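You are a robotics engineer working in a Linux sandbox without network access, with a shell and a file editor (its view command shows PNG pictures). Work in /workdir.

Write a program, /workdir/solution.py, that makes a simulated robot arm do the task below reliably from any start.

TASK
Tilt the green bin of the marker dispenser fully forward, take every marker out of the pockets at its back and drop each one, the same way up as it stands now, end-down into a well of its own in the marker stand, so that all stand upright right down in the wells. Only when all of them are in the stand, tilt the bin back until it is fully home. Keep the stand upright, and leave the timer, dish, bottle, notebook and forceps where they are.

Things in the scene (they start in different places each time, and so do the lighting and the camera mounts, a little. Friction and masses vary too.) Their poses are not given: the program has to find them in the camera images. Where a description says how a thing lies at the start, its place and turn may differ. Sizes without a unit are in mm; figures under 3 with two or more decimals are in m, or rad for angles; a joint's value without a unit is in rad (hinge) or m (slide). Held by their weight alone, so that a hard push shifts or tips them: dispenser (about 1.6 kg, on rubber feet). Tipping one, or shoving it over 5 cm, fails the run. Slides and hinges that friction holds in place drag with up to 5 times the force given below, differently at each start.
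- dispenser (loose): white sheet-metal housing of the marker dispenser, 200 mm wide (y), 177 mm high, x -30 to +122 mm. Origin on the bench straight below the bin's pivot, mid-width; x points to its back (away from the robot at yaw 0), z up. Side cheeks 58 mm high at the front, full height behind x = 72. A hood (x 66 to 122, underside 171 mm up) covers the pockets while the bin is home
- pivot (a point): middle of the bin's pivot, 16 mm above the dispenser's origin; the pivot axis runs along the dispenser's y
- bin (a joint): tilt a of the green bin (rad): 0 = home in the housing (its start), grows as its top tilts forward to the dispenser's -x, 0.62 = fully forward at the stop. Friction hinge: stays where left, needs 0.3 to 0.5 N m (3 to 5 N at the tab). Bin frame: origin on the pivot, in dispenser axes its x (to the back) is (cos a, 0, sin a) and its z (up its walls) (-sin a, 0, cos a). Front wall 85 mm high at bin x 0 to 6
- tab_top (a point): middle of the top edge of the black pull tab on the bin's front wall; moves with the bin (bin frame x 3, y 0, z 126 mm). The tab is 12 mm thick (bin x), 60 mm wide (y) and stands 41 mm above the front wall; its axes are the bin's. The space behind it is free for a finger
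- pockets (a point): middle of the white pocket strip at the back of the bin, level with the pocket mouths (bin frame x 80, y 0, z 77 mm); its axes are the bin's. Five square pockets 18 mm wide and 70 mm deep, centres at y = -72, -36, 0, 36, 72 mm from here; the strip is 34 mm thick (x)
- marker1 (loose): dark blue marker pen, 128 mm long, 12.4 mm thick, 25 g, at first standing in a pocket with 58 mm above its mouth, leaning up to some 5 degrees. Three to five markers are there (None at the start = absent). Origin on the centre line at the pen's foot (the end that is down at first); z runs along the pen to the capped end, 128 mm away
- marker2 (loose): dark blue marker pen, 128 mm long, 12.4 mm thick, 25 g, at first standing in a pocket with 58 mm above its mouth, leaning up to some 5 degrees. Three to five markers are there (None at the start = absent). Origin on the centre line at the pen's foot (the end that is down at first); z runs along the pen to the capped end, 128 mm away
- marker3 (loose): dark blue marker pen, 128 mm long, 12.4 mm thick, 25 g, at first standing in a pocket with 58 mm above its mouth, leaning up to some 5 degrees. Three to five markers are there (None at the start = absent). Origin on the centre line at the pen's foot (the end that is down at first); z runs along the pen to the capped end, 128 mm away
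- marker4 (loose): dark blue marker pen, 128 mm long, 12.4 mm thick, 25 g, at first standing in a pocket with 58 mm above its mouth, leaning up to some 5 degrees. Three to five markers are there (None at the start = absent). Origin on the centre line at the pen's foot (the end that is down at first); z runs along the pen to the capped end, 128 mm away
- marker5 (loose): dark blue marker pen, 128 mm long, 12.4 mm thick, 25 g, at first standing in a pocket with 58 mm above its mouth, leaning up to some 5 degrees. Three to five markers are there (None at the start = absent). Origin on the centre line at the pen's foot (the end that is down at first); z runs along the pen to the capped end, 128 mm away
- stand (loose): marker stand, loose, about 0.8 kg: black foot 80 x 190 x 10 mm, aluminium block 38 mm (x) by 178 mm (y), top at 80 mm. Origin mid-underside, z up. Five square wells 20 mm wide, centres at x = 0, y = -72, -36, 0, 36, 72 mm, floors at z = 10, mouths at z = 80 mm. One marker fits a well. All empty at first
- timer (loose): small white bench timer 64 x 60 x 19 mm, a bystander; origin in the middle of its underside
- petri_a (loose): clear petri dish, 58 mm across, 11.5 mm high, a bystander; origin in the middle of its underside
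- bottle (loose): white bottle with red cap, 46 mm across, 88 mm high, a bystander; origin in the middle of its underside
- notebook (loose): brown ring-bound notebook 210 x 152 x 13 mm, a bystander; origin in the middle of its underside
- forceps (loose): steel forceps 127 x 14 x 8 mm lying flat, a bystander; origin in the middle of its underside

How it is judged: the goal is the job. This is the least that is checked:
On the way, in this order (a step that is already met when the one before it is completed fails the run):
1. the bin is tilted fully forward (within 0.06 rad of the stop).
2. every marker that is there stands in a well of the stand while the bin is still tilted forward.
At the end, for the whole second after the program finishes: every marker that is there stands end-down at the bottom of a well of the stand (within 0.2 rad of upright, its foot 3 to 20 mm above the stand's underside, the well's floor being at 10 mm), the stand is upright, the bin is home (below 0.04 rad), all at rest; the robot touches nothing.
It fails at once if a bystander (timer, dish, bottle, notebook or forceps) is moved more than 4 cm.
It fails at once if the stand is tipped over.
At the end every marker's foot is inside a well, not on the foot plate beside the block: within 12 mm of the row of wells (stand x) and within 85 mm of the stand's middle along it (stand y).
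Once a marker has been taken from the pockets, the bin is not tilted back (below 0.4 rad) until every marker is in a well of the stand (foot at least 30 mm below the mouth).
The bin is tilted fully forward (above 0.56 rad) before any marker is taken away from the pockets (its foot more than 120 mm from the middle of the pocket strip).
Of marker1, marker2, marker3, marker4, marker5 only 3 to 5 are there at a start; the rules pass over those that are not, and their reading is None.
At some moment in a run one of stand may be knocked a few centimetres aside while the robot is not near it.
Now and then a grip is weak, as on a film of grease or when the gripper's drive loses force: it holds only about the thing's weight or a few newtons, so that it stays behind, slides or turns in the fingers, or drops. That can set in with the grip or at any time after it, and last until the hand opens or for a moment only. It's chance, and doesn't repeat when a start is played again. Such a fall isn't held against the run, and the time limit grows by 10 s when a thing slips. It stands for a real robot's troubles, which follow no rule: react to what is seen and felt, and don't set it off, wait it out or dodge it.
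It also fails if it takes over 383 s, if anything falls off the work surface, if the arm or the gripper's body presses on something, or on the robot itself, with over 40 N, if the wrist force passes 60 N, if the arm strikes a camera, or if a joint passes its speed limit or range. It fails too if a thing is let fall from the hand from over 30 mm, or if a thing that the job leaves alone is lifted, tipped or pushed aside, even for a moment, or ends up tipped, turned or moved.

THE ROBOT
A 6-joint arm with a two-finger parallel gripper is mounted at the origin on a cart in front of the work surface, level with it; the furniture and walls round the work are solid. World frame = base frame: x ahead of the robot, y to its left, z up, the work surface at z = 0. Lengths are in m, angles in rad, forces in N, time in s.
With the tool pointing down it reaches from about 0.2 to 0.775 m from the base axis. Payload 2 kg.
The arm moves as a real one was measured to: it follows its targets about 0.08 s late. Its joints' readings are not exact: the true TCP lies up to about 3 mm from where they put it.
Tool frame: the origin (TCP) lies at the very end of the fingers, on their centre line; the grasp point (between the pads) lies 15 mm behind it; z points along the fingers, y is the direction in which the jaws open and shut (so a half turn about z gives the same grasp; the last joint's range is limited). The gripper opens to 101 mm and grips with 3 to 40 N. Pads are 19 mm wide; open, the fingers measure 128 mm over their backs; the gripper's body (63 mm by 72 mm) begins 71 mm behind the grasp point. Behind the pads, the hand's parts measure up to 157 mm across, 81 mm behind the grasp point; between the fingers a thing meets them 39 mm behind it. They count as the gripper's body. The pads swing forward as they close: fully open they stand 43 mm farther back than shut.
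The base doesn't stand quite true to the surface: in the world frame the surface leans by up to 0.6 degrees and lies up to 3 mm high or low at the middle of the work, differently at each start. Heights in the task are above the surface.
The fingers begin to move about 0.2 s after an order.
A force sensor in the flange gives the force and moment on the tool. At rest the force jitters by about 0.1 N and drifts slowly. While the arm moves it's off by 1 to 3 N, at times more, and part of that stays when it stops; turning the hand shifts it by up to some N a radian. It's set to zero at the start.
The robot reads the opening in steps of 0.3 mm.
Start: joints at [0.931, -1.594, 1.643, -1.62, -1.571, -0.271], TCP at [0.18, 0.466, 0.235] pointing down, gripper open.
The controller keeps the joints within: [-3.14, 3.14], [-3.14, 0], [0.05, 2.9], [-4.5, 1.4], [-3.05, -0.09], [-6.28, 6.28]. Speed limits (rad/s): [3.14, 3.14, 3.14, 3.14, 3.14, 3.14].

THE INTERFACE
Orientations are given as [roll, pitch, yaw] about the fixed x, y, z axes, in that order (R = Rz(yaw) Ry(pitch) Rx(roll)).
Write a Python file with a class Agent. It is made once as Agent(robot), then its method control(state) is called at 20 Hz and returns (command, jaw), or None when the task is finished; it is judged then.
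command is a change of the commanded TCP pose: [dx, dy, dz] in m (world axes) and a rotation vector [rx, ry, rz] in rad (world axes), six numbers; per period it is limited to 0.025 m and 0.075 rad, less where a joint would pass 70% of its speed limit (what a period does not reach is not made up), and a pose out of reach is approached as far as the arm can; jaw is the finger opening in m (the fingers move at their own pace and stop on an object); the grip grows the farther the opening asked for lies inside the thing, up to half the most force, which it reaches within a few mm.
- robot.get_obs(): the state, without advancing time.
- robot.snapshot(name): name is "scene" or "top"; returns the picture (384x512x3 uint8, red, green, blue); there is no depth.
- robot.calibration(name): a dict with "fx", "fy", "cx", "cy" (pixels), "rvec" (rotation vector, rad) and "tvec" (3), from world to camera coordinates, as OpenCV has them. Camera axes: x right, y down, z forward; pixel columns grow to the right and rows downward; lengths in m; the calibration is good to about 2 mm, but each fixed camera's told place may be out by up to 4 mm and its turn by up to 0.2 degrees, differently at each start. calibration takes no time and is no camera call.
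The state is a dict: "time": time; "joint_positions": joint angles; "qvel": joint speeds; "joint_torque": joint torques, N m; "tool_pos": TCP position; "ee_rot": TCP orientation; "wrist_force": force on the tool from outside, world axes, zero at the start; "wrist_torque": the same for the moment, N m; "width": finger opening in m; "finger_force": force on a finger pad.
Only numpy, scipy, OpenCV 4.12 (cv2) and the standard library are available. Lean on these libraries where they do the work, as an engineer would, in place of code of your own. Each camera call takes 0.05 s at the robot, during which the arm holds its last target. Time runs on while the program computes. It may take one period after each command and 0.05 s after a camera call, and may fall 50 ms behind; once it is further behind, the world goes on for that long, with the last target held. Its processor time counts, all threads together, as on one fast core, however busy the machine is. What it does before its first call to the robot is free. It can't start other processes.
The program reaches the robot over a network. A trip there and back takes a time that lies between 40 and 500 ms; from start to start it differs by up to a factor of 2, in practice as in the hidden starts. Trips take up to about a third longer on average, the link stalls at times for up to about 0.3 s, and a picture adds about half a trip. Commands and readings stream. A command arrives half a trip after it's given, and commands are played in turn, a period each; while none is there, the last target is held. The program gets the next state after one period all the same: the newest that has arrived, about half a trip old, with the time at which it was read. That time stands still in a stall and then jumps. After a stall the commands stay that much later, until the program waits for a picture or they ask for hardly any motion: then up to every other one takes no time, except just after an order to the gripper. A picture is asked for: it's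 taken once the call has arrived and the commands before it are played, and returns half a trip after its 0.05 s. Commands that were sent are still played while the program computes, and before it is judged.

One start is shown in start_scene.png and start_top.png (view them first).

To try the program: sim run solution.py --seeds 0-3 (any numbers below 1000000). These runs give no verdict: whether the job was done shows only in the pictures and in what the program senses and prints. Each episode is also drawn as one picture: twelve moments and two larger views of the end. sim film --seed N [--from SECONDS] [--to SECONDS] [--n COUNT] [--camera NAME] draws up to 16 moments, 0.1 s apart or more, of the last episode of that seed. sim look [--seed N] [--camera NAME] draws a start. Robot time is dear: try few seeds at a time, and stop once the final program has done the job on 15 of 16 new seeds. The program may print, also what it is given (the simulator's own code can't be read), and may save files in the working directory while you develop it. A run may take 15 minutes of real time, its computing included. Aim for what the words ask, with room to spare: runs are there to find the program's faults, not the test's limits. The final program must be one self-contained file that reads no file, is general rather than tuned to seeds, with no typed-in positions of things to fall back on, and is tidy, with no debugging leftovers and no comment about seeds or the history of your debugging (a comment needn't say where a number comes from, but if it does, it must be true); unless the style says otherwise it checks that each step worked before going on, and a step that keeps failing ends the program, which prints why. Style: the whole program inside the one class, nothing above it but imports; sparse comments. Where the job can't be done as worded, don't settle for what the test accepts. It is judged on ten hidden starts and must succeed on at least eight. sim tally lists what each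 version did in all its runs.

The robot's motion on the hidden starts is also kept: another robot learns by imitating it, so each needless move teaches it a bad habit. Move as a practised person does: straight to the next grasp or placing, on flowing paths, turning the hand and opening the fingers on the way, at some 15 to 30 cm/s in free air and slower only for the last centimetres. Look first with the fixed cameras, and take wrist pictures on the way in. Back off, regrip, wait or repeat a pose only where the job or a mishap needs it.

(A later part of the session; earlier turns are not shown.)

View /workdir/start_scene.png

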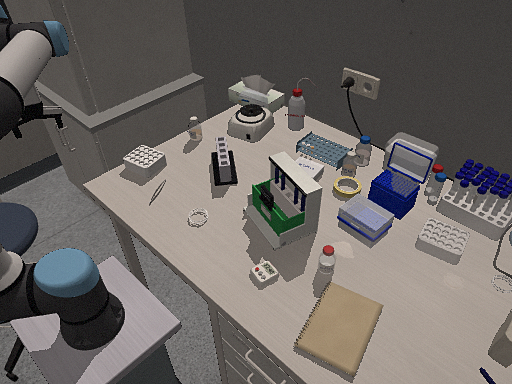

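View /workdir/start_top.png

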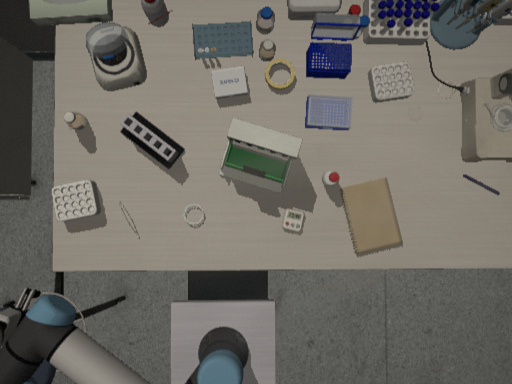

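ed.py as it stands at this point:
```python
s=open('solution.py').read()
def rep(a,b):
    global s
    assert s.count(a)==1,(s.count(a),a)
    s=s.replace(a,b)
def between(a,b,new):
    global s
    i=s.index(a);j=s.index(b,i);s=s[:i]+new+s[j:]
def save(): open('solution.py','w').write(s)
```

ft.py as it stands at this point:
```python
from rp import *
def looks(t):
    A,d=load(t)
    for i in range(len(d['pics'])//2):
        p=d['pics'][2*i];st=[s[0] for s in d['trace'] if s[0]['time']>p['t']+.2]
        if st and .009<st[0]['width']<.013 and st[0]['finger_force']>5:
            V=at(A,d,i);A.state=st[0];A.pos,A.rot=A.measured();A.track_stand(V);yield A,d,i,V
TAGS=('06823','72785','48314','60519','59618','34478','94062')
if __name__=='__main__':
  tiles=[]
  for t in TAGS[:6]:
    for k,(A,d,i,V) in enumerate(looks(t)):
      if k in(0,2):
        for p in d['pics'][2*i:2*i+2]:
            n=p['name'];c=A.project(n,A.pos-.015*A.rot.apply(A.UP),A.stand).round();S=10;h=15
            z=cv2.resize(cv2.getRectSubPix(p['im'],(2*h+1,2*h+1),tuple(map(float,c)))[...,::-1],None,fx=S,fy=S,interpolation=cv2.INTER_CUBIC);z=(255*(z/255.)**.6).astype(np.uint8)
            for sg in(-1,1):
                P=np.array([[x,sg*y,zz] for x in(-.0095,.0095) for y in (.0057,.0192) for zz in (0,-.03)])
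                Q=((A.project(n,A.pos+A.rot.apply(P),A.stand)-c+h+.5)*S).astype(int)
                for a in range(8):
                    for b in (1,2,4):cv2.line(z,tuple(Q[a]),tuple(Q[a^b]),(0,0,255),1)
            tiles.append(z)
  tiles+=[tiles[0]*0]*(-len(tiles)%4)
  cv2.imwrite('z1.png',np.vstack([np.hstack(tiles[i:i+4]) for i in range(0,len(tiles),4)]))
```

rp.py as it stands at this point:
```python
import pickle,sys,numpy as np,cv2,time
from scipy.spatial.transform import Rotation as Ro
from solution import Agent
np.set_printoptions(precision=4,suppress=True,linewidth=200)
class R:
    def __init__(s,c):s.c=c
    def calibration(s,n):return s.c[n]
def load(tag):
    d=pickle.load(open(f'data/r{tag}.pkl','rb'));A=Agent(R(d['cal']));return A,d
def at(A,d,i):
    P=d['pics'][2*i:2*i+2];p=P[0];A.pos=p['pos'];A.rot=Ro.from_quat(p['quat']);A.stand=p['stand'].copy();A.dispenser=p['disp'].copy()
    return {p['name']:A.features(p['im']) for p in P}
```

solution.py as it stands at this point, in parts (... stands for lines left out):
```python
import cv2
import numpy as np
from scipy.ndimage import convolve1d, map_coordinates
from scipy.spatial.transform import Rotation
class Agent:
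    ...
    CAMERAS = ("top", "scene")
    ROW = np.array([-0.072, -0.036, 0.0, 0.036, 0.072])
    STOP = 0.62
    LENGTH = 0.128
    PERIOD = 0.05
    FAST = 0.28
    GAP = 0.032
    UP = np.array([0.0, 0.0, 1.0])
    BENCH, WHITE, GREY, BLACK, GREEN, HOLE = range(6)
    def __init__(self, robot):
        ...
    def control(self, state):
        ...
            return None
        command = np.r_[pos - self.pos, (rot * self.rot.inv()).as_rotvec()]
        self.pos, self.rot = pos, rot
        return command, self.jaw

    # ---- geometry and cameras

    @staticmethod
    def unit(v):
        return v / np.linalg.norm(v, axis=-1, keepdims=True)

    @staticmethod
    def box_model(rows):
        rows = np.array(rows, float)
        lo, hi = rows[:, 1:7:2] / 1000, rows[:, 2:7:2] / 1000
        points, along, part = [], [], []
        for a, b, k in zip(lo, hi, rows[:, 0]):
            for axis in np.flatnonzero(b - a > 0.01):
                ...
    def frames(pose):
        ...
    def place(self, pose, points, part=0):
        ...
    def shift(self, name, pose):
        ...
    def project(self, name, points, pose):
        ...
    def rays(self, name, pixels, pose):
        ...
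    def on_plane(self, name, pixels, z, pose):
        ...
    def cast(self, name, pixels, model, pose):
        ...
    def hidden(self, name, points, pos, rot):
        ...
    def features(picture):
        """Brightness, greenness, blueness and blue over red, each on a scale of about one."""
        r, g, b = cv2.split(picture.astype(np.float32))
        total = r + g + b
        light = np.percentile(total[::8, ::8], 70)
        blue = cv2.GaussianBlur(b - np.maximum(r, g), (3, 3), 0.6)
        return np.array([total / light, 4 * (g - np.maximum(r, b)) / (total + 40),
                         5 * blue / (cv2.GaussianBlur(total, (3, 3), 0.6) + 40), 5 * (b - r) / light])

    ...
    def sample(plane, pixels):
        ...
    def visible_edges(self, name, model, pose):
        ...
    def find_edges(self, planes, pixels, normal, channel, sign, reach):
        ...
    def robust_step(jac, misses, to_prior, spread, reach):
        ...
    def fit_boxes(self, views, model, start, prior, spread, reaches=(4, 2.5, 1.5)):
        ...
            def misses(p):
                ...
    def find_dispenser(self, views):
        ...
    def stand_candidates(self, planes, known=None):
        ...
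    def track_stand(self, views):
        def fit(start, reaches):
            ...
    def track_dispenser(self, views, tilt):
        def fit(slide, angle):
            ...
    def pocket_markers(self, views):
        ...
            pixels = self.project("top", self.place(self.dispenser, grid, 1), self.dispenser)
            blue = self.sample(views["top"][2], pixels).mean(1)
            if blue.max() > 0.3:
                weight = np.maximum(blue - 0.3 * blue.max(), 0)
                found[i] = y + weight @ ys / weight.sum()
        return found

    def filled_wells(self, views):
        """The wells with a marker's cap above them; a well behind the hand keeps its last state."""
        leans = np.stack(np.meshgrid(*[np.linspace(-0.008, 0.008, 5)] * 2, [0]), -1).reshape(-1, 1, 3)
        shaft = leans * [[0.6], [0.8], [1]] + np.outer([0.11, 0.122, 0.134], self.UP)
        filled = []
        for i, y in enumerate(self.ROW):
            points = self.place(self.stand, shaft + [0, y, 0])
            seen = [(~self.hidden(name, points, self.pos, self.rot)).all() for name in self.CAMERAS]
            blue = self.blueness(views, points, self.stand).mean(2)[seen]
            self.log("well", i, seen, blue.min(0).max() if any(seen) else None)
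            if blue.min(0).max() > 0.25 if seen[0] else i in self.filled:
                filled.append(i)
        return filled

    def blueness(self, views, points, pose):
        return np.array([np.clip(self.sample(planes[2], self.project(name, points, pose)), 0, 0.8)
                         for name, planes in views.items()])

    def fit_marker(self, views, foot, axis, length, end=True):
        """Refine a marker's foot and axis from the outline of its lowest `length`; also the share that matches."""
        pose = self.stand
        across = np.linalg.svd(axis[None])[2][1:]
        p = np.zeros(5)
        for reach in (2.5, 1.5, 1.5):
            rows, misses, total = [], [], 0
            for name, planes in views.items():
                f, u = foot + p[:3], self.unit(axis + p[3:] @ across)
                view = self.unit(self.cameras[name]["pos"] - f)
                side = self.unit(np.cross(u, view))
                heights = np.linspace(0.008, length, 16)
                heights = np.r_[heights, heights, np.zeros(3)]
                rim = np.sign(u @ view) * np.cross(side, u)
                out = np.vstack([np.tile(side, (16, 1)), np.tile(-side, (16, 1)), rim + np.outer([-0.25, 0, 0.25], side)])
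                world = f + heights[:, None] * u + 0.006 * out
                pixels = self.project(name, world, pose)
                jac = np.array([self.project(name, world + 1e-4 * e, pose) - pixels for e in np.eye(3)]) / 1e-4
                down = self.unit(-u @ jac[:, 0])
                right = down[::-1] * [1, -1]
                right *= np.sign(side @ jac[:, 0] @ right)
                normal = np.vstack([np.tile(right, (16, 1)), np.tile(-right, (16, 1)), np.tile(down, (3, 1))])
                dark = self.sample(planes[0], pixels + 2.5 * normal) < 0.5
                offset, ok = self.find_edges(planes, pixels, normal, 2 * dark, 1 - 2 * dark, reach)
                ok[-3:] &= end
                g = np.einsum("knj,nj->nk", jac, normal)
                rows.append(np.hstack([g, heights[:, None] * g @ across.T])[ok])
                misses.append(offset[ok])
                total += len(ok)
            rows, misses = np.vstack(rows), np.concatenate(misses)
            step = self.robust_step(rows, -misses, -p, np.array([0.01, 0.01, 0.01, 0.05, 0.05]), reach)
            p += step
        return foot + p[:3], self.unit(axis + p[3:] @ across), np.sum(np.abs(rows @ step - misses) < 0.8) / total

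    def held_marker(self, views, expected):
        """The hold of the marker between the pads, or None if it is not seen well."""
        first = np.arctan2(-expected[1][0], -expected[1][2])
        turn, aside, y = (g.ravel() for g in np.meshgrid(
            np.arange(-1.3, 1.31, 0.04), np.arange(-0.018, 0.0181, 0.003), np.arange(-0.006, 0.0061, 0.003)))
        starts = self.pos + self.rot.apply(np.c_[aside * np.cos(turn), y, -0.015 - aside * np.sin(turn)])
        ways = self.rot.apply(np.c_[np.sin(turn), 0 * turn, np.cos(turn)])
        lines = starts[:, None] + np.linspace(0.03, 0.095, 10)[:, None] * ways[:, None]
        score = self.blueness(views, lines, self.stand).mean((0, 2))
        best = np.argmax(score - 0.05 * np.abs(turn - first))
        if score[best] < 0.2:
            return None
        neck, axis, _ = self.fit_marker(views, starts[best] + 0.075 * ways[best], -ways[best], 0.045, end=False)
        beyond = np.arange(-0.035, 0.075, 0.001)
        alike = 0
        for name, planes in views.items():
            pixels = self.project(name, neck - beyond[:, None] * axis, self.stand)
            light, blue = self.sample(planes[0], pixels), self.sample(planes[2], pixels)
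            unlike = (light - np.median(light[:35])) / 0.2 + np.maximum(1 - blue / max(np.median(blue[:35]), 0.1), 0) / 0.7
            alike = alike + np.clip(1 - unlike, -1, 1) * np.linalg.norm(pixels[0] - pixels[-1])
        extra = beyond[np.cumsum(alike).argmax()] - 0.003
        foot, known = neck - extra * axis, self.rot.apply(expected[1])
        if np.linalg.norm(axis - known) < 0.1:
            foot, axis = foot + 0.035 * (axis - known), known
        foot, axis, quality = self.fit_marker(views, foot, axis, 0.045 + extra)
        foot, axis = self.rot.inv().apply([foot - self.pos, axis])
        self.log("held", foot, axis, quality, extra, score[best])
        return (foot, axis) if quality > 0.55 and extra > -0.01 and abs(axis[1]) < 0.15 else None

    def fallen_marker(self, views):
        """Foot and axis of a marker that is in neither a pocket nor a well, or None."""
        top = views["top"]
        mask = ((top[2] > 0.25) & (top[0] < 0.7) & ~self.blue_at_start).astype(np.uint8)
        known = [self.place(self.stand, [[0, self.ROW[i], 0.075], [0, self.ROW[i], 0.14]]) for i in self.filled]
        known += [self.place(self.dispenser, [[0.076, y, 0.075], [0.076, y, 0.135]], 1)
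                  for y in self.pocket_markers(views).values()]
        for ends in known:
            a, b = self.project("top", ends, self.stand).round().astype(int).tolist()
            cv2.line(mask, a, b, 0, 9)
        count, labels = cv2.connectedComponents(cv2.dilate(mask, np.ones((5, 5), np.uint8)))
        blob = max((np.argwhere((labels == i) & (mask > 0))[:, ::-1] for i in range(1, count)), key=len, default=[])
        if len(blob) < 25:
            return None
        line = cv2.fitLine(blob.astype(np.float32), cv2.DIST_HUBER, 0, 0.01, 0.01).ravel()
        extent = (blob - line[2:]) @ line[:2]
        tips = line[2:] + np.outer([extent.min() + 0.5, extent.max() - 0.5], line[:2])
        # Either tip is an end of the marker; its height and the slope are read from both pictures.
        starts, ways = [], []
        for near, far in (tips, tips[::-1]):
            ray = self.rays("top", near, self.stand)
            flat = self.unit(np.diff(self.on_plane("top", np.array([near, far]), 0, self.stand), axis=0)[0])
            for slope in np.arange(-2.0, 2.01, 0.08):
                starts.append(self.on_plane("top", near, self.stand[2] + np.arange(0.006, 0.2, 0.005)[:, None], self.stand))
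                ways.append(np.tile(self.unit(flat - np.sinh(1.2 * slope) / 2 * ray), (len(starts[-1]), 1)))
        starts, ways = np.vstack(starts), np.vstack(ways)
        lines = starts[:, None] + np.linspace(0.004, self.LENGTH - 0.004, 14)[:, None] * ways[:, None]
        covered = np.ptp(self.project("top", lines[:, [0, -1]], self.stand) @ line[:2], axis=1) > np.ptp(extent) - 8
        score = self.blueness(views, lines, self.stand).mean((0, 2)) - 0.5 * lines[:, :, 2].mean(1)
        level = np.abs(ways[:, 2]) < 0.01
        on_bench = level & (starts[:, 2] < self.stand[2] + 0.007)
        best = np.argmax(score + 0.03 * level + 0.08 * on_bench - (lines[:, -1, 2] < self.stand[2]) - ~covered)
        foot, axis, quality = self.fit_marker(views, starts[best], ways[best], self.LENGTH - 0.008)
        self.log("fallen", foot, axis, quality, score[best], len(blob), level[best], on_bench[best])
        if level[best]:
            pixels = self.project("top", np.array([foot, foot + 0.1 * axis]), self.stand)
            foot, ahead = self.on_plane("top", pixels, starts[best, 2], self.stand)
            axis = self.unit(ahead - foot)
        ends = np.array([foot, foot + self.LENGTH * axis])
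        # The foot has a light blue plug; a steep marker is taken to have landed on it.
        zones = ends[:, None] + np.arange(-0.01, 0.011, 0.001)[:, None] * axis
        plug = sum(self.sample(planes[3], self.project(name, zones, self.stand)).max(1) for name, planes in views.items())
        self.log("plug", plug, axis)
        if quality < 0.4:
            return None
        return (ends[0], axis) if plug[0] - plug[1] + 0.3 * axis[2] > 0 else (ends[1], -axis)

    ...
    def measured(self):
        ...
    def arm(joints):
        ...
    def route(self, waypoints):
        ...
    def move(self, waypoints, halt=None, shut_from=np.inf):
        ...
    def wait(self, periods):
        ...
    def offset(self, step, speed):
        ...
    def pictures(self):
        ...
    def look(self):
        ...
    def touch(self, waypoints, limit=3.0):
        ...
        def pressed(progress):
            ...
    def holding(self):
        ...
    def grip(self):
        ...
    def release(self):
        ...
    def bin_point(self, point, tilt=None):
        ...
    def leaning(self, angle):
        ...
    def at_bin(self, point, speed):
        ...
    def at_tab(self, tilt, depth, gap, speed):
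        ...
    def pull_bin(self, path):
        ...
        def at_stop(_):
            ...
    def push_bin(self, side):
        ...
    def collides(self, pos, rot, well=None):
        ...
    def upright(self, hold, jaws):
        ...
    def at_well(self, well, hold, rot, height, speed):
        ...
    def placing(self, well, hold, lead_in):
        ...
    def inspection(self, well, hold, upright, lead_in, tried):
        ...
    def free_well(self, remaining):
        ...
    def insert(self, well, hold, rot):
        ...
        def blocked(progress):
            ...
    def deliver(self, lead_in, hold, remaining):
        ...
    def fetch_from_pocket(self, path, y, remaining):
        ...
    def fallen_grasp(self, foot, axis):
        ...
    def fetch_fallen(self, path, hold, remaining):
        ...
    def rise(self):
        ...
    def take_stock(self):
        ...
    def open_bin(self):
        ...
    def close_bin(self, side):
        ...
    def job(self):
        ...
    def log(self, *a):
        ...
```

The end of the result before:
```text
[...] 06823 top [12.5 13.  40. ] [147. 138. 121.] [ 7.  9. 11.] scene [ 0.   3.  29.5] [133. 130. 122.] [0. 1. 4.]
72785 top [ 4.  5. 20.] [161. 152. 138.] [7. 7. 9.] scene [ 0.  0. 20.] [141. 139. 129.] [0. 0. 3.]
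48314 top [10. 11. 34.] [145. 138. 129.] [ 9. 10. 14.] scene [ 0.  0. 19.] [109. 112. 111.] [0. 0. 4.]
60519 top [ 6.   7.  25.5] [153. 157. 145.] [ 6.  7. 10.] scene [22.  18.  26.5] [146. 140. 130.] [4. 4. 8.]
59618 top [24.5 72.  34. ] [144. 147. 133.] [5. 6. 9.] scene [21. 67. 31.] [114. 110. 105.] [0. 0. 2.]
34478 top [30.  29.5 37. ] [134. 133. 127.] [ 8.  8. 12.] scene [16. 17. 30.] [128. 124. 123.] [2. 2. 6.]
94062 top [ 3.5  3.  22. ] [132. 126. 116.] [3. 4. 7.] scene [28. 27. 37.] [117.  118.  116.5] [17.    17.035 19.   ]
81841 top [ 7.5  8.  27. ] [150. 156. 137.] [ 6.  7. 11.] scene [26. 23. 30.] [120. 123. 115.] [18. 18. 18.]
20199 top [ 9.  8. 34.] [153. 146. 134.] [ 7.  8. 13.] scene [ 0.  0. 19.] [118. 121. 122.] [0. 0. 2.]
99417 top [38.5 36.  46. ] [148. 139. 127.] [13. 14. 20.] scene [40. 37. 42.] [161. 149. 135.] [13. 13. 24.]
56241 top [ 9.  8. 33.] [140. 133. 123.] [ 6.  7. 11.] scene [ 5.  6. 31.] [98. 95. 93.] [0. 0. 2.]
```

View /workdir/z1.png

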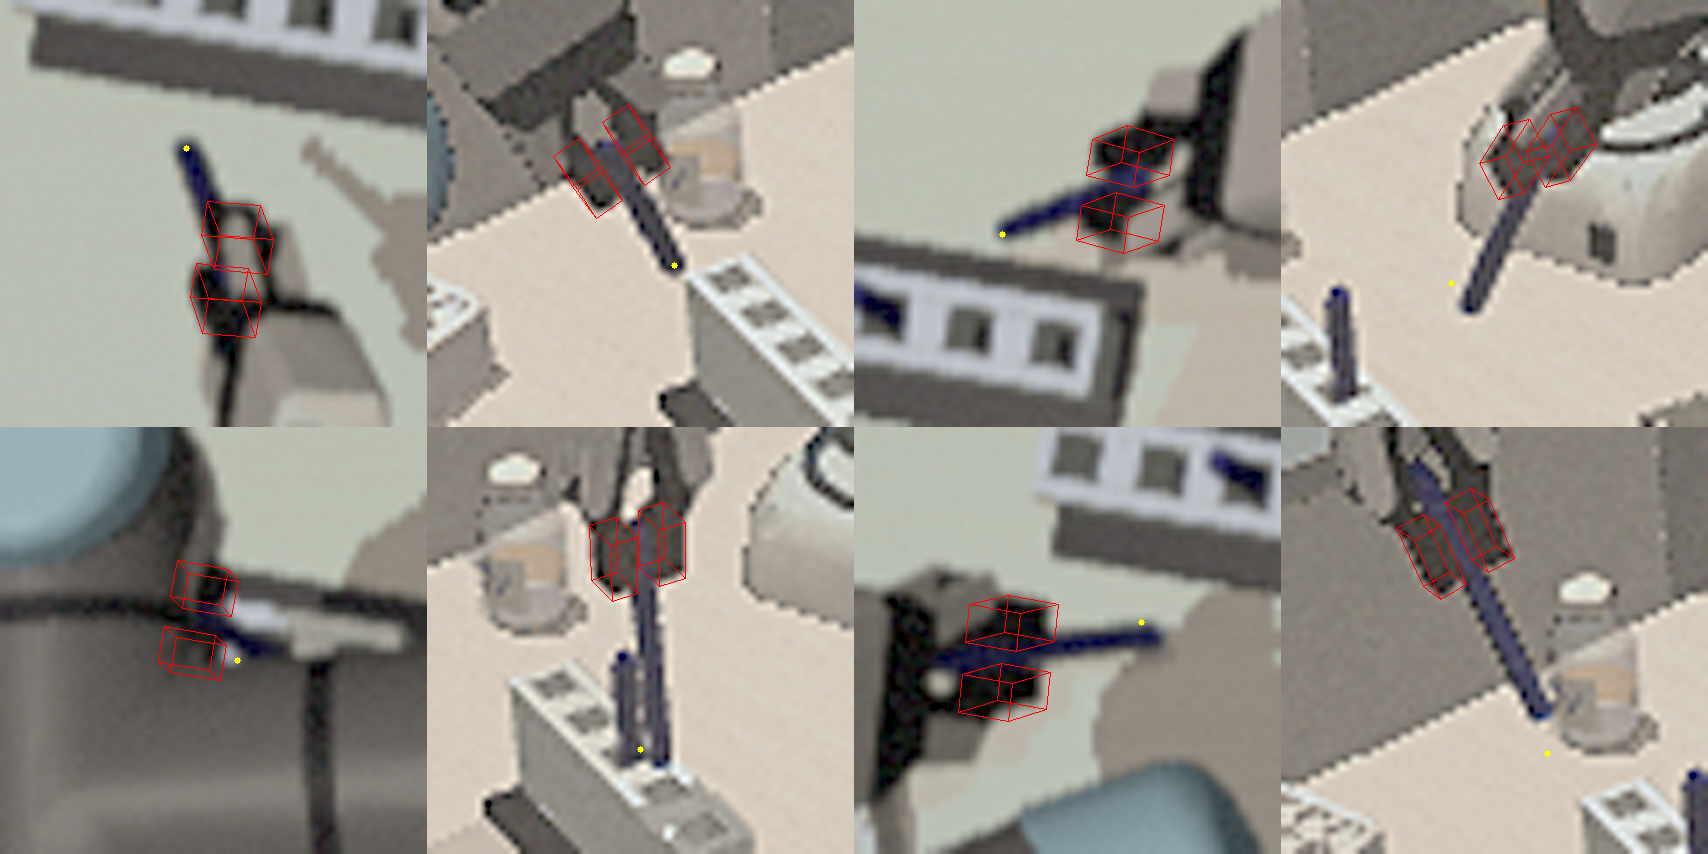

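```bash
cd /workdir; python3 - <<'E'
from ed import *
between('        """Brightness, greenness','    @staticmethod\n    def sample','''        """Brightness, greenness, blueness and blue over red, white-balanced and each on a scale of about one."""
        light = np.percentile(picture[::8, ::8], 70, axis=(0, 1))
        r, g, b = (plane * gain for plane, gain in
                   zip(cv2.split(picture.astype(np.float32)), np.float32(light.mean() / light) ** 0.8))
        total, light = r + g + b, np.float32(light.sum())
        blue, soft = (cv2.GaussianBlur(plane, (3, 3), 0.6) for plane in (b - np.maximum(r, g), total))
        dark = np.clip(3 - 4 * soft / light, 0, 1)
        return np.array([total / light, 4 * (g - np.maximum(r, b)) / (total + 40), 5 * dark * blue / (soft + 40),
                         5 * (b - r) / light])

''')
rep('''        score = self.blueness(views, lines, self.stand).mean((0, 2))
        best = np.argmax(score - 0.05 * np.abs(turn - first))
''','''        dark = [np.clip(2 - 4 * self.sample(planes[0], self.project(name, lines, self.stand)), 0, 1)
                for name, planes in views.items()]
        score = np.mean(0.25 * np.array(dark) + np.minimum(self.blueness(views, lines, self.stand), 0.4), 2)
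        score = (score.mean(0) + score.min(0)) / 2
        best = np.argmax(score - 0.1 * np.abs(turn - first))
''')
between('    def filled_wells','    def blueness','''    def filled_wells(self, views):
        """The wells with a marker's cap above them; a well behind the hand keeps its last state."""
        leans = np.stack(np.meshgrid(*[np.linspace(-0.008, 0.008, 5)] * 2, [0]), -1).reshape(-1, 1, 3)
        shaft = leans * [[0.6], [0.8], [1]] + np.outer([0.11, 0.122, 0.134], self.UP)
        filled = []
        for i, y in enumerate(self.ROW):
            points = self.place(self.stand, shaft + [0, y, 0])
            top, side = self.blueness(views, points, self.stand).mean(2)
            seen = [not self.hidden(name, points, self.pos, self.rot).any() for name in self.CAMERAS]
            self.log("well", i, seen, top.max(), np.minimum(top, side).max())
            if i in self.filled:
                standing = not seen[0] or top.max() > 0.2
            else:
                standing = all(seen) and np.minimum(top, 1.5 * side).max() > 0.3
            if standing:
                filled.append(i)
        return filled

''')
save()
E
cat > st.py <<'E'
from ft import *
TG=TAGS+('81841','20199','99417','56241')
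for t in TG:
    o=[];pr=[]
    for A,d,i,V in looks(t):
        if abs(A.rot.as_matrix()[2,2])>.99 and A.pos[2]<.21:
            A.stand=d['pics'][2*i]['stand'];p,q=A.fit_boxes({'scene':V['scene']},A.stand_model,A.stand,A.stand,np.array([.002,.002,1e-4,.02,1e-4,.01,.01,.01,.01]),(1.5,));pr.append(round(q,2));continue
        A.log=lambda *a:o.append(a[1:]) if a[0]=='held' else 0;A.held_marker(V,(0,-A.UP)) or print('NONE',t,i);A.log=lambda *a:0
    print(t,'probeq',*pr)
    for a in o:print('   ',a[0]*1e3,a[1],np.round(a[2:],2))
    A,d=load(t)
    for i in range(len(d['pics'])//2):
        p=d['pics'][2*i];st=[s[0] for s in d['trace'] if s[0]['time']>p['t']+.2]
        if i and st and st[0]['finger_force']<1:
            V=at(A,d,i);A.track_stand(V);w=[];A.log=lambda *a:w.append((round(float(a[3]),2),round(float(a[4]),2)));A.filled_wells(V);A.log=lambda *a:0
            A.dispenser[4]=.62;b=[]
            for y in A.ROW:
                grid = np.stack(np.broadcast_arrays(0.076, y + np.arange(-.016,.016,.001)[:, None], np.linspace(0.105, 0.13, 8)), -1)
                b.append(round(float(A.sample(V['top'][2],A.project('top',A.place(A.dispenser,grid,1),A.dispenser)).mean(1).max()),2))
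            print('  W',i,w,'P',b)
E
python3 st.py; python3 - <<'E'
from rp import *
A,d=load('56241');V0=at(A,d,0);A.blue_at_start=cv2.dilate(np.uint8(V0["top"][2] > 0.2), np.ones((3, 3), np.uint8)) > 0
V=at(A,d,14);A.filled=[1,2,3,4];A.state=d['trace'][0][0];m=A.fallen_marker(V);path,hold=A.fallen_grasp(*m);print(m,hold)
A.state=d['trace'][-1][0];A.pos,A.rot=A.measured();print(A.state['joint_positions']);lead=[(np.r_[A.pos[:2],.3],A.rot,.2)];print(A.route(lead)[2])
for turn in np.arange(8)*np.pi/4:
    rot=A.upright(hold,[np.cos(A.stand[3]+turn),np.sin(A.stand[3]+turn),0]);path=[A.at_well(0,hold,rot,h,.2) for h in (.165,.016)]
    print(round(turn,2),(rot*A.rot.inv()).magnitude(),A.collides(*path[1][:2],0),A.route(lead+path)[2],rot.apply([0,0,1]))
E
```

```text
06823 probeq
    [-0.0737 -4.8086 93.6662] [ 0.0055  0.0096 -0.9999] [0.91 0.03 0.65]
    [-0.4806 -4.5468 92.3071] [ 0.0091  0.0111 -0.9999] [0.9  0.03 0.65]
    [-1.3048 -4.4615 93.6798] [ 0.0049  0.0149 -0.9999] [0.9  0.04 0.65]
    [-1.1748 -4.0287 93.3733] [ 0.0062  0.0154 -0.9999] [0.93 0.03 0.65]
  W 1 [(0.0, 0.0), (0.01, 0.0), (0.06, 0.0), (0.0, 0.0), (0.02, 0.0)] P [1.32, 1.23, -0.68, 1.28, 1.29]
  W 6 [(0.0, 0.0), (0.8, 0.8), (0.8, 0.8), (0.8, 0.8), (0.8, 0.8)] P [-0.92, -0.9, -0.92, -0.85, -0.0]
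72785 probeq
    [-2.4712 -4.6194 94.7719] [-0.0027  0.0126 -0.9999] [0.9  0.03 0.63]
    [-2.31   -2.8055 95.9984] [ 0.0006  0.0001 -1.    ] [0.91 0.04 0.62]
    [-1.835  -2.0143 95.3313] [ 0.0007 -0.0075 -1.    ] [0.9  0.04 0.62]
    [-0.1677  4.7764 88.1279] [-0.0372 -0.0013 -0.9993] [0.96 0.03 0.65]
    [ 55.9293   9.2874 106.567 ] [-0.4512 -0.0735 -0.8894] [0.94 0.06 0.62]
  W 1 [(0.05, 0.0), (0.04, 0.0), (0.05, 0.05), (0.05, 0.02), (0.05, 0.01)] P [1.25, -0.81, -0.82, 1.17, 1.29]
48314 probeq
    [-0.7817 -0.8941 92.4927] [-0.0002  0.0083 -1.    ] [0.87 0.03 0.65]
    [-1.4717 -0.4124 93.8612] [-0.0017  0.0064 -1.    ] [0.93 0.03 0.63]
    [-2.7201  0.9574 93.1708] [ 0.0076 -0.0039 -1.    ] [0.79 0.03 0.61]
    [-1.1816  0.82   93.5031] [ 0.0038  0.0001 -1.    ] [0.94 0.03 0.62]
  W 1 [(0.06, 0.0), (0.07, 0.01), (0.06, 0.01), (0.07, 0.01), (0.07, 0.01)] P [1.27, -0.84, 1.18, 1.23, 1.23]
  W 6 [(0.05, 0.04), (0.8, 0.8), (0.8, 0.8), (0.8, 0.8), (0.8, 0.8)] P [-1.0, -0.99, -1.0, -1.0, 0.0]
60519 probeq
    [-1.7803 -3.2655 94.3028] [ 0.0239 -0.0051 -0.9997] [0.89 0.03 0.55]
    [-6.399  -1.7844 85.8414] [ 0.0586  0.002  -0.9983] [0.84 0.03 0.57]
    [-1.2801 -3.8006 96.3115] [ 0.0093  0.0054 -0.9999] [0.89 0.04 0.56]
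    [-1.721  -3.638  95.4247] [ 0.0224  0.0018 -0.9997] [0.91 0.03 0.55]
    [-12.4715  -6.1232  99.1441] [ 0.021   0.0289 -0.9994] [0.89 0.04 0.59]
    [-1.0535 -2.2039 94.892 ] [-0.0025 -0.0058 -1.    ] [0.9  0.04 0.55]
  W 1 [(0.02, 0.01), (0.01, 0.01), (0.02, 0.0), (0.02, 0.0), (0.01, 0.0)] P [1.3, 1.31, 1.29, 1.23, 0.0]
  W 7 [(0.02, 0.0), (0.73, 0.0), (0.79, 0.02), (0.77, 0.03), (0.02, 0.02)] P [1.29, -0.94, -0.95, -0.96, 0.0]
  W 9 [(0.02, 0.0), (0.77, 0.0), (0.78, 0.01), (0.76, 0.01), (0.8, 0.27)] P [-0.89, -0.95, -0.97, -0.96, 0.0]
59618 probeq
    [ 0.1687 -3.6342 96.2986] [-0.0091  0.0157 -0.9998] [0.94 0.04 0.63]
    [ 0.2843 -2.8618 94.8906] [-0.0009  0.0067 -1.    ] [0.87 0.03 0.65]
    [-4.1624 -0.2926 88.451 ] [ 0.0122  0.0039 -0.9999] [0.76 0.03 0.59]
  W 1 [(0.04, 0.01), (0.04, 0.0), (0.04, 0.0), (0.04, 0.0), (0.05, 0.0)] P [1.26, 1.24, 1.26, 1.25, 1.31]
  W 2 [(0.05, 0.01), (0.05, 0.0), (0.05, 0.0), (0.06, 0.0), (0.07, 0.0)] P [1.29, 1.3, 1.3, 1.28, 1.29]
  W 6 [(0.8, 0.8), (0.8, 0.8), (0.05, 0.0), (0.05, 0.0), (0.04, 0.0)] P [-0.07, -0.02, -0.0, 0.13, 1.3]
  W 7 [(0.8, 0.8), (0.8, 0.8), (0.05, 0.0), (0.05, 0.0), (0.03, 0.0)] P [-0.84, -0.89, -0.9, 1.3, 1.38]
  W 8 [(0.8, 0.8), (0.8, 0.8), (0.04, 0.0), (0.05, 0.0), (0.04, 0.0)] P [-0.83, -0.9, -0.89, 1.25, 1.34]
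34478 probeq
    [ 1.7798 -1.9094 96.3471] [ 0.0213  0.0166 -0.9996] [0.81 0.04 0.53]
  W 1 [(0.03, 0.0), (0.03, 0.01), (0.02, 0.02), (0.03, 0.03), (0.02, 0.02)] P [0.49, -0.42, 0.49, -0.42, 0.48]
  W 3 [(0.02, 0.0), (0.02, 0.02), (0.4, 0.4), (0.02, 0.02), (0.02, 0.01)] P [0.49, -0.51, 0.52, -0.52, -0.17]
  W 5 [(0.02, 0.0), (0.02, 0.01), (0.39, 0.39), (0.36, 0.36), (0.03, 0.03)] P [-0.03, -0.56, -0.55, -0.54, -0.16]
  W 6 [(0.03, 0.0), (0.03, 0.03), (0.4, 0.4), (0.37, 0.27), (0.02, 0.01)] P [-0.03, -0.56, -0.55, -0.53, -0.17]
  W 7 [(0.02, 0.0), (0.02, 0.02), (0.39, 0.39), (0.34, 0.34), (0.02, 0.02)] P [-0.03, -0.55, -0.55, -0.54, -0.17]
94062 probeq
    [ 0.5468  0.0427 93.7207] [ 0.0086  0.0001 -1.    ] [0.71 0.03 0.57]
    [ 0.598   0.2094 91.4757] [-0.0177  0.0034 -0.9998] [0.86 0.03 0.58]
  W 1 [(0.07, 0.0), (0.09, 0.0), (0.09, 0.0), (0.06, 0.0), (0.05, 0.0)] P [1.37, -0.85, 1.4, -0.74, 1.29]
  W 3 [(0.07, 0.0), (0.62, 0.0), (0.8, 0.39), (0.72, 0.24), (0.69, 0.0)] P [-0.98, -0.98, -0.98, -0.83, 1.29]
  W 4 [(0.07, 0.0), (0.7, 0.0), (0.8, 0.37), (0.8, 0.23), (0.8, 0.0)] P [-0.99, -0.98, -0.97, -0.87, 1.23]
  W 5 [(0.05, 0.0), (0.69, 0.0), (0.8, 0.36), (0.8, 0.23), (0.8, 0.0)] P [-0.98, -0.98, -0.97, -0.86, 1.32]
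  W 7 [(0.08, 0.0), (0.07, 0.0), (0.8, 0.41), (0.8, 0.37), (0.05, 0.05)] P [-0.99, -0.97, -0.97, -0.94, 0.0]
  W 8 [(0.07, 0.0), (0.08, 0.0), (0.8, 0.39), (0.8, 0.37), (0.07, 0.04)] P [-0.99, -0.97, -0.98, -0.94, 0.0]
NONE 81841 7
81841 probeq 0.78 0.84 0.81
    [-0.5926 -0.2372 94.1183] [ 0.0023  0.0121 -0.9999] [0.93 0.04 0.5 ]
    [ -8.446    7.2886 105.9   ] [ 0.0417 -0.0378 -0.9984] [0.86 0.04 0.52]
    [-9.2712  0.7848 74.0601] [ 0.0289  0.0034 -0.9996] [0.99 0.01 0.6 ]
    [-4.9374  7.2638 82.4119] [ 0.0203 -0.0357 -0.9992] [0.53 0.02 0.44]
    [-0.4782 -0.4713 91.9865] [ 0.0049  0.0198 -0.9998] [0.94 0.03 0.5 ]
  W 1 [(0.04, 0.0), (0.05, 0.0), (0.05, 0.0), (0.04, 0.0), (0.04, 0.0)] P [1.19, 1.21, 1.23, -0.49, -0.19]
  W 10 [(0.04, 0.0), (0.04, 0.0), (0.79, 0.5), (0.8, 0.49), (0.8, 0.44)] P [-0.04, -0.96, -0.96, -0.97, -0.3]
20199 probeq 0.87 0.85 0.84 0.83
    [ 2.4938 -3.2239 95.196 ] [ 0.0086  0.0184 -0.9998] [0.84 0.03 0.6 ]
    [ 3.3183 -2.6561 94.7415] [-0.005   0.0079 -1.    ] [0.9  0.03 0.61]
    [ 4.9182 -2.9039 94.5473] [-0.0025  0.0085 -1.    ] [0.97 0.03 0.65]
    [ 5.3938 -1.1558 94.0846] [-0.0031  0.0153 -0.9999] [0.96 0.03 0.65]
  W 1 [(0.04, 0.0), (0.03, 0.01), (0.07, 0.01), (0.04, 0.02), (0.06, 0.02)] P [1.37, 1.33, -0.77, 1.35, 1.34]
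  W 10 [(0.05, 0.05), (0.8, 0.8), (0.8, 0.8), (0.8, 0.8), (0.8, 0.8)] P [-0.92, -0.9, -0.91, -0.91, 0.0]
99417 probeq 0.48 0.6 0.74
    [ 2.6589 -3.2385 97.339 ] [-0.0068  0.0175 -0.9998] [0.93 0.04 0.47]
    [ 2.7988 -4.4889 97.0568] [-0.0005  0.0117 -0.9999] [0.91 0.04 0.49]
    [ 5.4711 -5.587  97.0283] [-0.0225  0.0184 -0.9996] [0.94 0.04 0.53]
    [ 2.8682 -2.4768 97.3727] [ 0.0019  0.0022 -1.    ] [0.91 0.04 0.49]
    [ 3.7064 -4.8494 97.5563] [-0.0007  0.0157 -0.9999] [0.93 0.04 0.48]
    [ 6.5093 -5.9681 97.4803] [-0.0206  0.0127 -0.9997] [0.93 0.04 0.54]
    [ 2.7978 -2.6423 97.319 ] [-0.0013  0.0136 -0.9999] [0.94 0.04 0.44]
    [ 2.6793 -2.6442 96.2652] [ 0.0064  0.0044 -1.    ] [0.93 0.04 0.48]
    [ 5.3716 -5.1391 95.7751] [-0.0085  0.0129 -0.9999] [0.91 0.04 0.54]
  W 1 [(0.03, 0.0), (0.04, 0.0), (0.05, 0.0), (0.04, 0.0), (0.04, 0.0)] P [0.63, 0.62, -0.46, 0.55, -0.14]
  W 14 [(0.03, 0.0), (0.03, 0.0), (0.54, 0.29), (0.53, 0.53), (0.58, 0.53)] P [-0.01, -0.67, -0.67, -0.67, -0.14]
56241 probeq 0.92 0.88 0.18 0.8 0.73
    [-0.4622 -1.4681 94.5496] [-0.0074 -0.0025 -1.    ] [0.96 0.04 0.63]
    [ 1.2351 -1.4408 96.6824] [-0.0021 -0.0062 -1.    ] [1.   0.03 0.65]
    [-0.5446 -1.7874 94.3588] [-0.0056 -0.0081 -1.    ] [0.97 0.03 0.65]
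    [ -2.0039  -1.0851 108.6926] [-0.0049 -0.009  -0.9999] [0.94 0.04 0.62]
    [-0.3292 -1.4514 95.648 ] [ 0.0091 -0.0105 -0.9999] [0.91 0.03 0.65]
  W 1 [(0.15, 0.0), (0.02, 0.0), (0.09, 0.0), (0.05, 0.0), (0.04, 0.0)] P [1.39, 1.43, 1.36, 1.31, 1.31]
  W 6 [(0.07, 0.0), (0.13, 0.0), (0.06, 0.0), (0.8, 0.8), (0.8, 0.8)] P [-0.85, -0.86, 1.34, 1.32, 1.36]
  W 13 [(0.08, 0.0), (0.8, 0.8), (0.8, 0.8), (0.8, 0.8), (0.8, 0.8)] P [-0.84, -0.85, -0.85, -0.85, 0.0]
  W 14 [(0.12, 0.0), (0.8, 0.8), (0.8, 0.8), (0.8, 0.8), (0.8, 0.8)] P [-0.85, -0.85, -0.85, -0.82, 0.0]
(array([ 0.4712, -0.0722,  0.0033]), array([ 0.9706, -0.2406, -0.    ])) (array([-0.0895,  0.    ,  0.0671]), array([ 0.8134,  0.    , -0.5817]))
[-0.3602 -0.7364  1.0329 -1.2498 -1.6381 -0.0922]
False
0.0 2.088505773360721 False False [-0.1912 -0.7906 -0.5817]
0.79 1.7141200372977297 False False [ 0.4239 -0.6942 -0.5817]
1.57 1.5707845808606755 True False [ 0.7906 -0.1912 -0.5817]
2.36 1.7213970159537233 True False [ 0.6942  0.4239 -0.5817]
3.14 2.1002608958024225 False False [ 0.1912  0.7906 -0.5817]
3.93 2.6004658678703145 True False [-0.4239  0.6942 -0.5817]
4.71 3.134394159901583 True False [-0.7906  0.1912 -0.5817]
5.5 2.58664931352287 False False [-0.6942 -0.4239 -0.5817]
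```

```bash
cd /workdir; python3 - <<'E'
from ed import *
rep('''        foot, known = neck - extra * axis, self.rot.apply(expected[1])
        if np.linalg.norm(axis - known) < 0.1:
            foot, axis = foot + 0.035 * (axis - known), known
        foot, axis, quality = self.fit_marker(views, foot, axis, 0.045 + extra)
''','''        foot, axis, quality = self.fit_marker(views, neck - extra * axis, axis, 0.045 + extra)
        doubt = axis - self.rot.apply(expected[1])
        if np.linalg.norm(doubt) < 0.07:
            foot, axis = foot + 0.015 * doubt, self.unit(axis - 0.5 * doubt)
''')
rep("np.array([0.01, 0.01, 0.01, 0.05, 0.05])","np.array([0.01, 0.01, 0.01, 0.12, 0.12])")
save()
E
cat > ft2.py <<'E'
from ft import *
def tips(A,views,hx=.0095,yo=.019,z0=0.):
    corners=np.array([[x,y,z] for x in(-hx,hx) for y in(-yo,yo) for z in(z0,-.03)])
    d=np.zeros(3)
    for reach in (2.5,1.5,1.5):
        rows,ms=[],[]
        for name,planes in views.items():
            px=A.project(name,A.pos+d+A.rot.apply(corners),A.stand)
            hull=cv2.convexHull(px.astype(np.float32),returnPoints=False).ravel();nxt=np.roll(hull,-1)
            s=np.linspace(.12,.88,9)[:,None,None];loc=(corners[hull]*(1-s)+corners[nxt]*s).reshape(-1,3)
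            n=np.tile(A.unit(px[nxt]-px[hull])[:,::-1]*[1,-1],(9,1))
            k=(loc[:,2]>-.018)&(np.abs(loc[:,1])>.008);w=A.pos+d+A.rot.apply(loc[k]);n=n[k];p=A.project(name,w,A.stand)
            n*=np.sign(((p-px.mean(0))*n).sum(1))[:,None]
            off,ok=A.find_edges(planes,p,n,np.zeros(len(p),int),np.ones(len(p)),reach)
            jac=np.array([A.project(name,w+1e-4*e,A.stand)-p for e in np.eye(3)])/1e-4
            rows.append(np.einsum('knj,nj->nk',jac,n)[ok]);ms.append(off[ok])
        rows,ms=np.vstack(rows),np.concatenate(ms);st=A.robust_step(rows,-ms,-d,np.full(3,.004),reach);d+=st
    return d,np.sum(np.exp(-(rows@st-ms)**2/.3))
if __name__=='__main__':
  import copy
  L=[(t,i,copy.copy(A),V) for t in TAGS+('81841','20199','99417','56241') for A,d,i,V in looks(t)]
  I=[l for l in L if l[2].pos[2]>.21]
  for hx in(.008,.009,.01):
    print(hx,[round(np.mean([tips(A,V,hx,yo)[1] for _,_,A,V in I]),1) for yo in(.016,.017,.018,.019,.02)])
  prev=None;res=[]
  for t,i,A,V in L:
    if A.pos[2]>.21:
        d,q=tips(A,V,.009,.018);h=A.held_marker(V,(0,-A.UP))
        if h is None: continue
        print(t,i,'d',(d*1e3).round(1),round(q),'hold',(h[0]*1e3).round(1),'->',((h[0]-A.rot.inv().apply(d))*1e3).round(1));prev=(A,h,d)
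    elif prev:
        B,h,d=prev;A.stand=B.stand;f=A.pos+A.rot.apply(h[0]);u=A.rot.apply(h[1]);g,w,q=A.fit_marker({'scene':V['scene']},f,u,.06)
        v=A.unit(f-A.cameras['scene']['pos']);side=A.unit(np.cross(v,A.UP));M=np.array([side,np.cross(side,v)])
        pred=d-A.rot.apply(B.rot.inv().apply(d));print('       probe',(M@(g-f)*1e3).round(1),'pred',(M@pred*1e3).round(1),(pred*1e3).round(1));res.append([M@(g-f),M@(g-f-pred)])
  print(np.sqrt(np.mean(np.square(res),0))*1e3,np.median(np.abs(res),0)*1e3)
E
python3 ft2.py
```

```text
0.008 [np.float64(23.7), np.float64(25.0), np.float64(29.0), np.float64(31.6), np.float64(29.3)]
0.009 [np.float64(25.4), np.float64(27.5), np.float64(32.5), np.float64(34.5), np.float64(30.2)]
0.01 [np.float64(27.3), np.float64(30.2), np.float64(34.5), np.float64(34.3), np.float64(28.7)]
06823 2 d [ 1.7  3.5 -0.3] 36 hold [-0.  -4.7 93.8] -> [-2.3 -1.6 93.1]
06823 3 d [ 2.   3.6 -0.5] 35 hold [-0.4 -4.5 92.6] -> [-2.9 -1.3 91.5]
06823 4 d [ 1.7  3.4 -0.2] 35 hold [-1.3 -4.4 93.9] -> [-3.6 -1.4 93.4]
06823 5 d [ 1.5  3.1 -0.1] 36 hold [-1.1 -4.  93.6] -> [-3.3 -1.3 93.3]
72785 2 d [ 1.5  3.5 -1.1] 30 hold [-2.5 -4.6 95. ] -> [-3.5 -1.  93.6]
72785 3 d [ 1.6  3.1 -0.7] 30 hold [-2.3 -2.8 96. ] -> [-3.3 -0.3 93.9]
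72785 4 d [ 1.5  2.7 -0.5] 31 hold [-1.8 -2.1 95.3] -> [-2.9  0.3 93.5]
72785 5 d [ 1.2  4.3 -0.7] 30 hold [-0.4  4.8 88.1] -> [ 0.6  0.5 87.2]
       probe [-2.2 -2.3] pred [-6.1  0.1] [-2.4  6.4 -2.5]
48314 2 d [-0.9 -0.7 -0.3] 32 hold [-0.7 -0.8 92.6] -> [ 0.4 -0.7 92.9]
48314 3 d [ 0.2 -0.7  0.3] 35 hold [-1.5 -0.4 94. ] -> [-1.1 -1.  94.2]
48314 4 d [ 0.7 -0.9  0.5] 28 hold [-3.   1.1 92.5] -> [-2.9 -0.2 92.6]
48314 5 d [ 0.5 -0.5  0.6] 31 hold [-1.2  0.8 93.6] -> [-1.2 -0.1 93.8]
60519 2 d [-1.4  1.8 -1.4] 30 hold [-1.7 -3.2 94. ] -> [-1.8 -0.6 93.3]
60519 3 d [-2.3  1.1 -0.8] 36 hold [-7.5 -1.9 84.9] -> [-6.4  0.  83.4]
60519 4 d [-2.   2.2 -0.9] 38 hold [ 0.8 -4.8 77.6] -> [ 0.4 -1.7 77.4]
60519 5 d [-1.9  1.9 -1. ] 38 hold [-1.8 -3.4 94.9] -> [-1.9 -0.6 94.7]
60519 6 d [-1.5  0.6 -1. ] 40 hold [-12.4  -6.1  97.7] -> [-11.5  -5.   96.4]
60519 8 d [-1.9  1.3 -1. ] 33 hold [-1.1 -2.2 94.7] -> [-0.5  0.2 94. ]
59618 3 d [ 1.2  1.7 -0.7] 36 hold [ 0.1 -3.8 96.6] -> [-0.6 -1.8 96. ]
59618 4 d [ 0.5  1.5 -0.4] 33 hold [ 0.3 -2.9 95. ] -> [ 0.1 -1.2 94.9]
59618 5 d [ 1.1  0.8 -0.3] 25 hold [-4.3 -0.2 87.9] -> [-5.3  0.4 87.1]
34478 2 d [2.7 1.7 0.1] 28 hold [ 1.1 -1.4 94.8] -> [-1.6 -2.5 93.6]
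94062 2 d [ 0.5  1.9 -1.4] 25 hold [ 0.5  0.  93.4] -> [-1.5  0.8 92.2]
94062 6 d [ 0.2  2.4 -1.1] 20 hold [ 0.8  0.3 92.4] -> [-1.5  1.3 91.6]
81841 2 d [ 2.   1.4 -1.4] 33 hold [-0.6 -0.2 94.3] -> [-1.5 -1.1 91.8]
       probe [0.1 1. ] pred [0.3 1.5] [0.9 0.7 1.1]
81841 4 d [ 1.7 -0.4  1. ] 38 hold [ -9.8   8.5 106.3] -> [-10.3   6.9 107.3]
       probe [-0.5  4.1] pred [ 0.3 -0.3] [-0.  -0.5 -0. ]
81841 6 d [ 1.6  2.3 -0.4] 40 hold [-12.2   0.8  73. ] -> [-14.8  -0.3  72.7]
       probe [ 3.2 -0.7] pred [ 0.1 -0.5] [ 0.1 -0.1 -0.6]
81841 8 d [1.  0.5 0.4] 33 hold [-0.4 -0.4 92.4] -> [-1.1 -1.3 92.2]
       probe [ 0.4 -1.7] pred [-0.   0.5] [-0.1 -0.   0.6]
20199 2 d [1.3 3.4 3.8] 34 hold [ 2.2 -2.9 94.3] -> [-1.6 -2.9 97.9]
       probe [-0.4  0.5] pred [-2.  -0.3] [-1.7  1.1  0.1]
20199 4 d [2.9 4.6 2.4] 34 hold [ 3.4 -2.6 95. ] -> [-2.1 -1.8 97.2]
       probe [-1.8  2.5] pred [-1.1 -0. ] [-1.   0.7  0.3]
20199 6 d [4.6 4.9 2. ] 38 hold [ 4.6 -2.7 94.3] -> [-1.4 -2.6 97.8]
       probe [-1.5 -0.5] pred [-1.  -0.7] [-0.2  1.1 -1.5]
20199 8 d [4.7 4.8 2.1] 36 hold [ 4.8 -0.9 93.8] -> [-1.2 -1.  97.5]
       probe [-1.5 -0.3] pred [-0.9 -0.7] [-0.   1.2 -1.6]
99417 2 d [ 3.1  3.3 -0.1] 30 hold [ 2.6 -3.1 97.5] -> [-0.9 -1.5 95.3]
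99417 3 d [2.5 3.1 1.4] 33 hold [ 2.8 -4.5 97.4] -> [-1.1 -2.8 97.6]
99417 4 d [ 2.7  3.6 -0.2] 32 hold [ 5.5 -5.7 97.5] -> [ 1.6 -3.5 97.7]
       probe [0.9 0.1] pred [ 0.  -0.2] [-0.  -0.  -0.2]
99417 6 d [3.1 2.3 0.4] 32 hold [ 2.9 -2.5 97.4] -> [-0.6 -1.7 95.8]
99417 7 d [2.6 3.4 0.2] 32 hold [ 3.7 -4.8 97.7] -> [ 0.  -2.7 96.9]
99417 8 d [2.6 3.2 0.1] 30 hold [ 6.8 -6.4 98.2] -> [ 3.1 -4.7 98.8]
       probe [ 0.7 -0.3] pred [-0.1 -0.3] [-0.1  0.1 -0.4]
99417 10 d [2.9 2.2 0.7] 28 hold [ 2.8 -2.5 97.3] -> [-0.7 -1.7 96.3]
99417 11 d [ 2.7  2.4 -0.3] 35 hold [ 2.8 -2.6 96.4] -> [-0.1 -1.7 94.3]
99417 12 d [2.5 3.4 0.7] 32 hold [ 5.6 -5.3 96.3] -> [ 2.  -3.5 97.6]
       probe [ 0.7 -1.4] pred [-0.2 -0.4] [-0.1  0.2 -0.6]
56241 2 d [-2.  -0.2 -1.4] 24 hold [-0.4 -1.5 94.7] -> [ 0.   0.8 94.2]
       probe [ 0.4 -0.4] pred [ 0.5 -0.5] [ 0.4 -0.3 -0.9]
56241 4 d [-2.4  2.1 -0.1] 41 hold [ 1.1 -1.5 96.6] -> [-0.1  1.3 97.2]
       probe [ 1.4 -1.2] pred [-0.1 -0.4] [ 0.   0.1 -0.7]
56241 7 d [-3.2  2.3 -0.5] 32 hold [-0.7 -1.9 94.3] -> [-2.   1.6 95.6]
       probe [ 0.9 -2.3] pred [-0.2 -1.3] [-0.1  0.1 -1.8]
56241 9 d [-2.9  2.2  0.2] 19 hold [-1.5 -1.  96. ] -> [-2.9  1.9 97.7]
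       probe [ 0.4 -1.1] pred [-0.4 -1.2] [-0.4  0.2 -1.5]
56241 11 d [-2.8  2.8 -0.1] 36 hold [-0.9 -1.6 95. ] -> [-2.7  1.5 96.5]
       probe [ 0.2 -1.8] pred [-0.3 -1.1] [-0.2  0.2 -1.6]
[[1.2806 1.6712]
 [1.4528 1.5612]] [[0.7213 1.1273]
 [0.7984 0.7302]]
```

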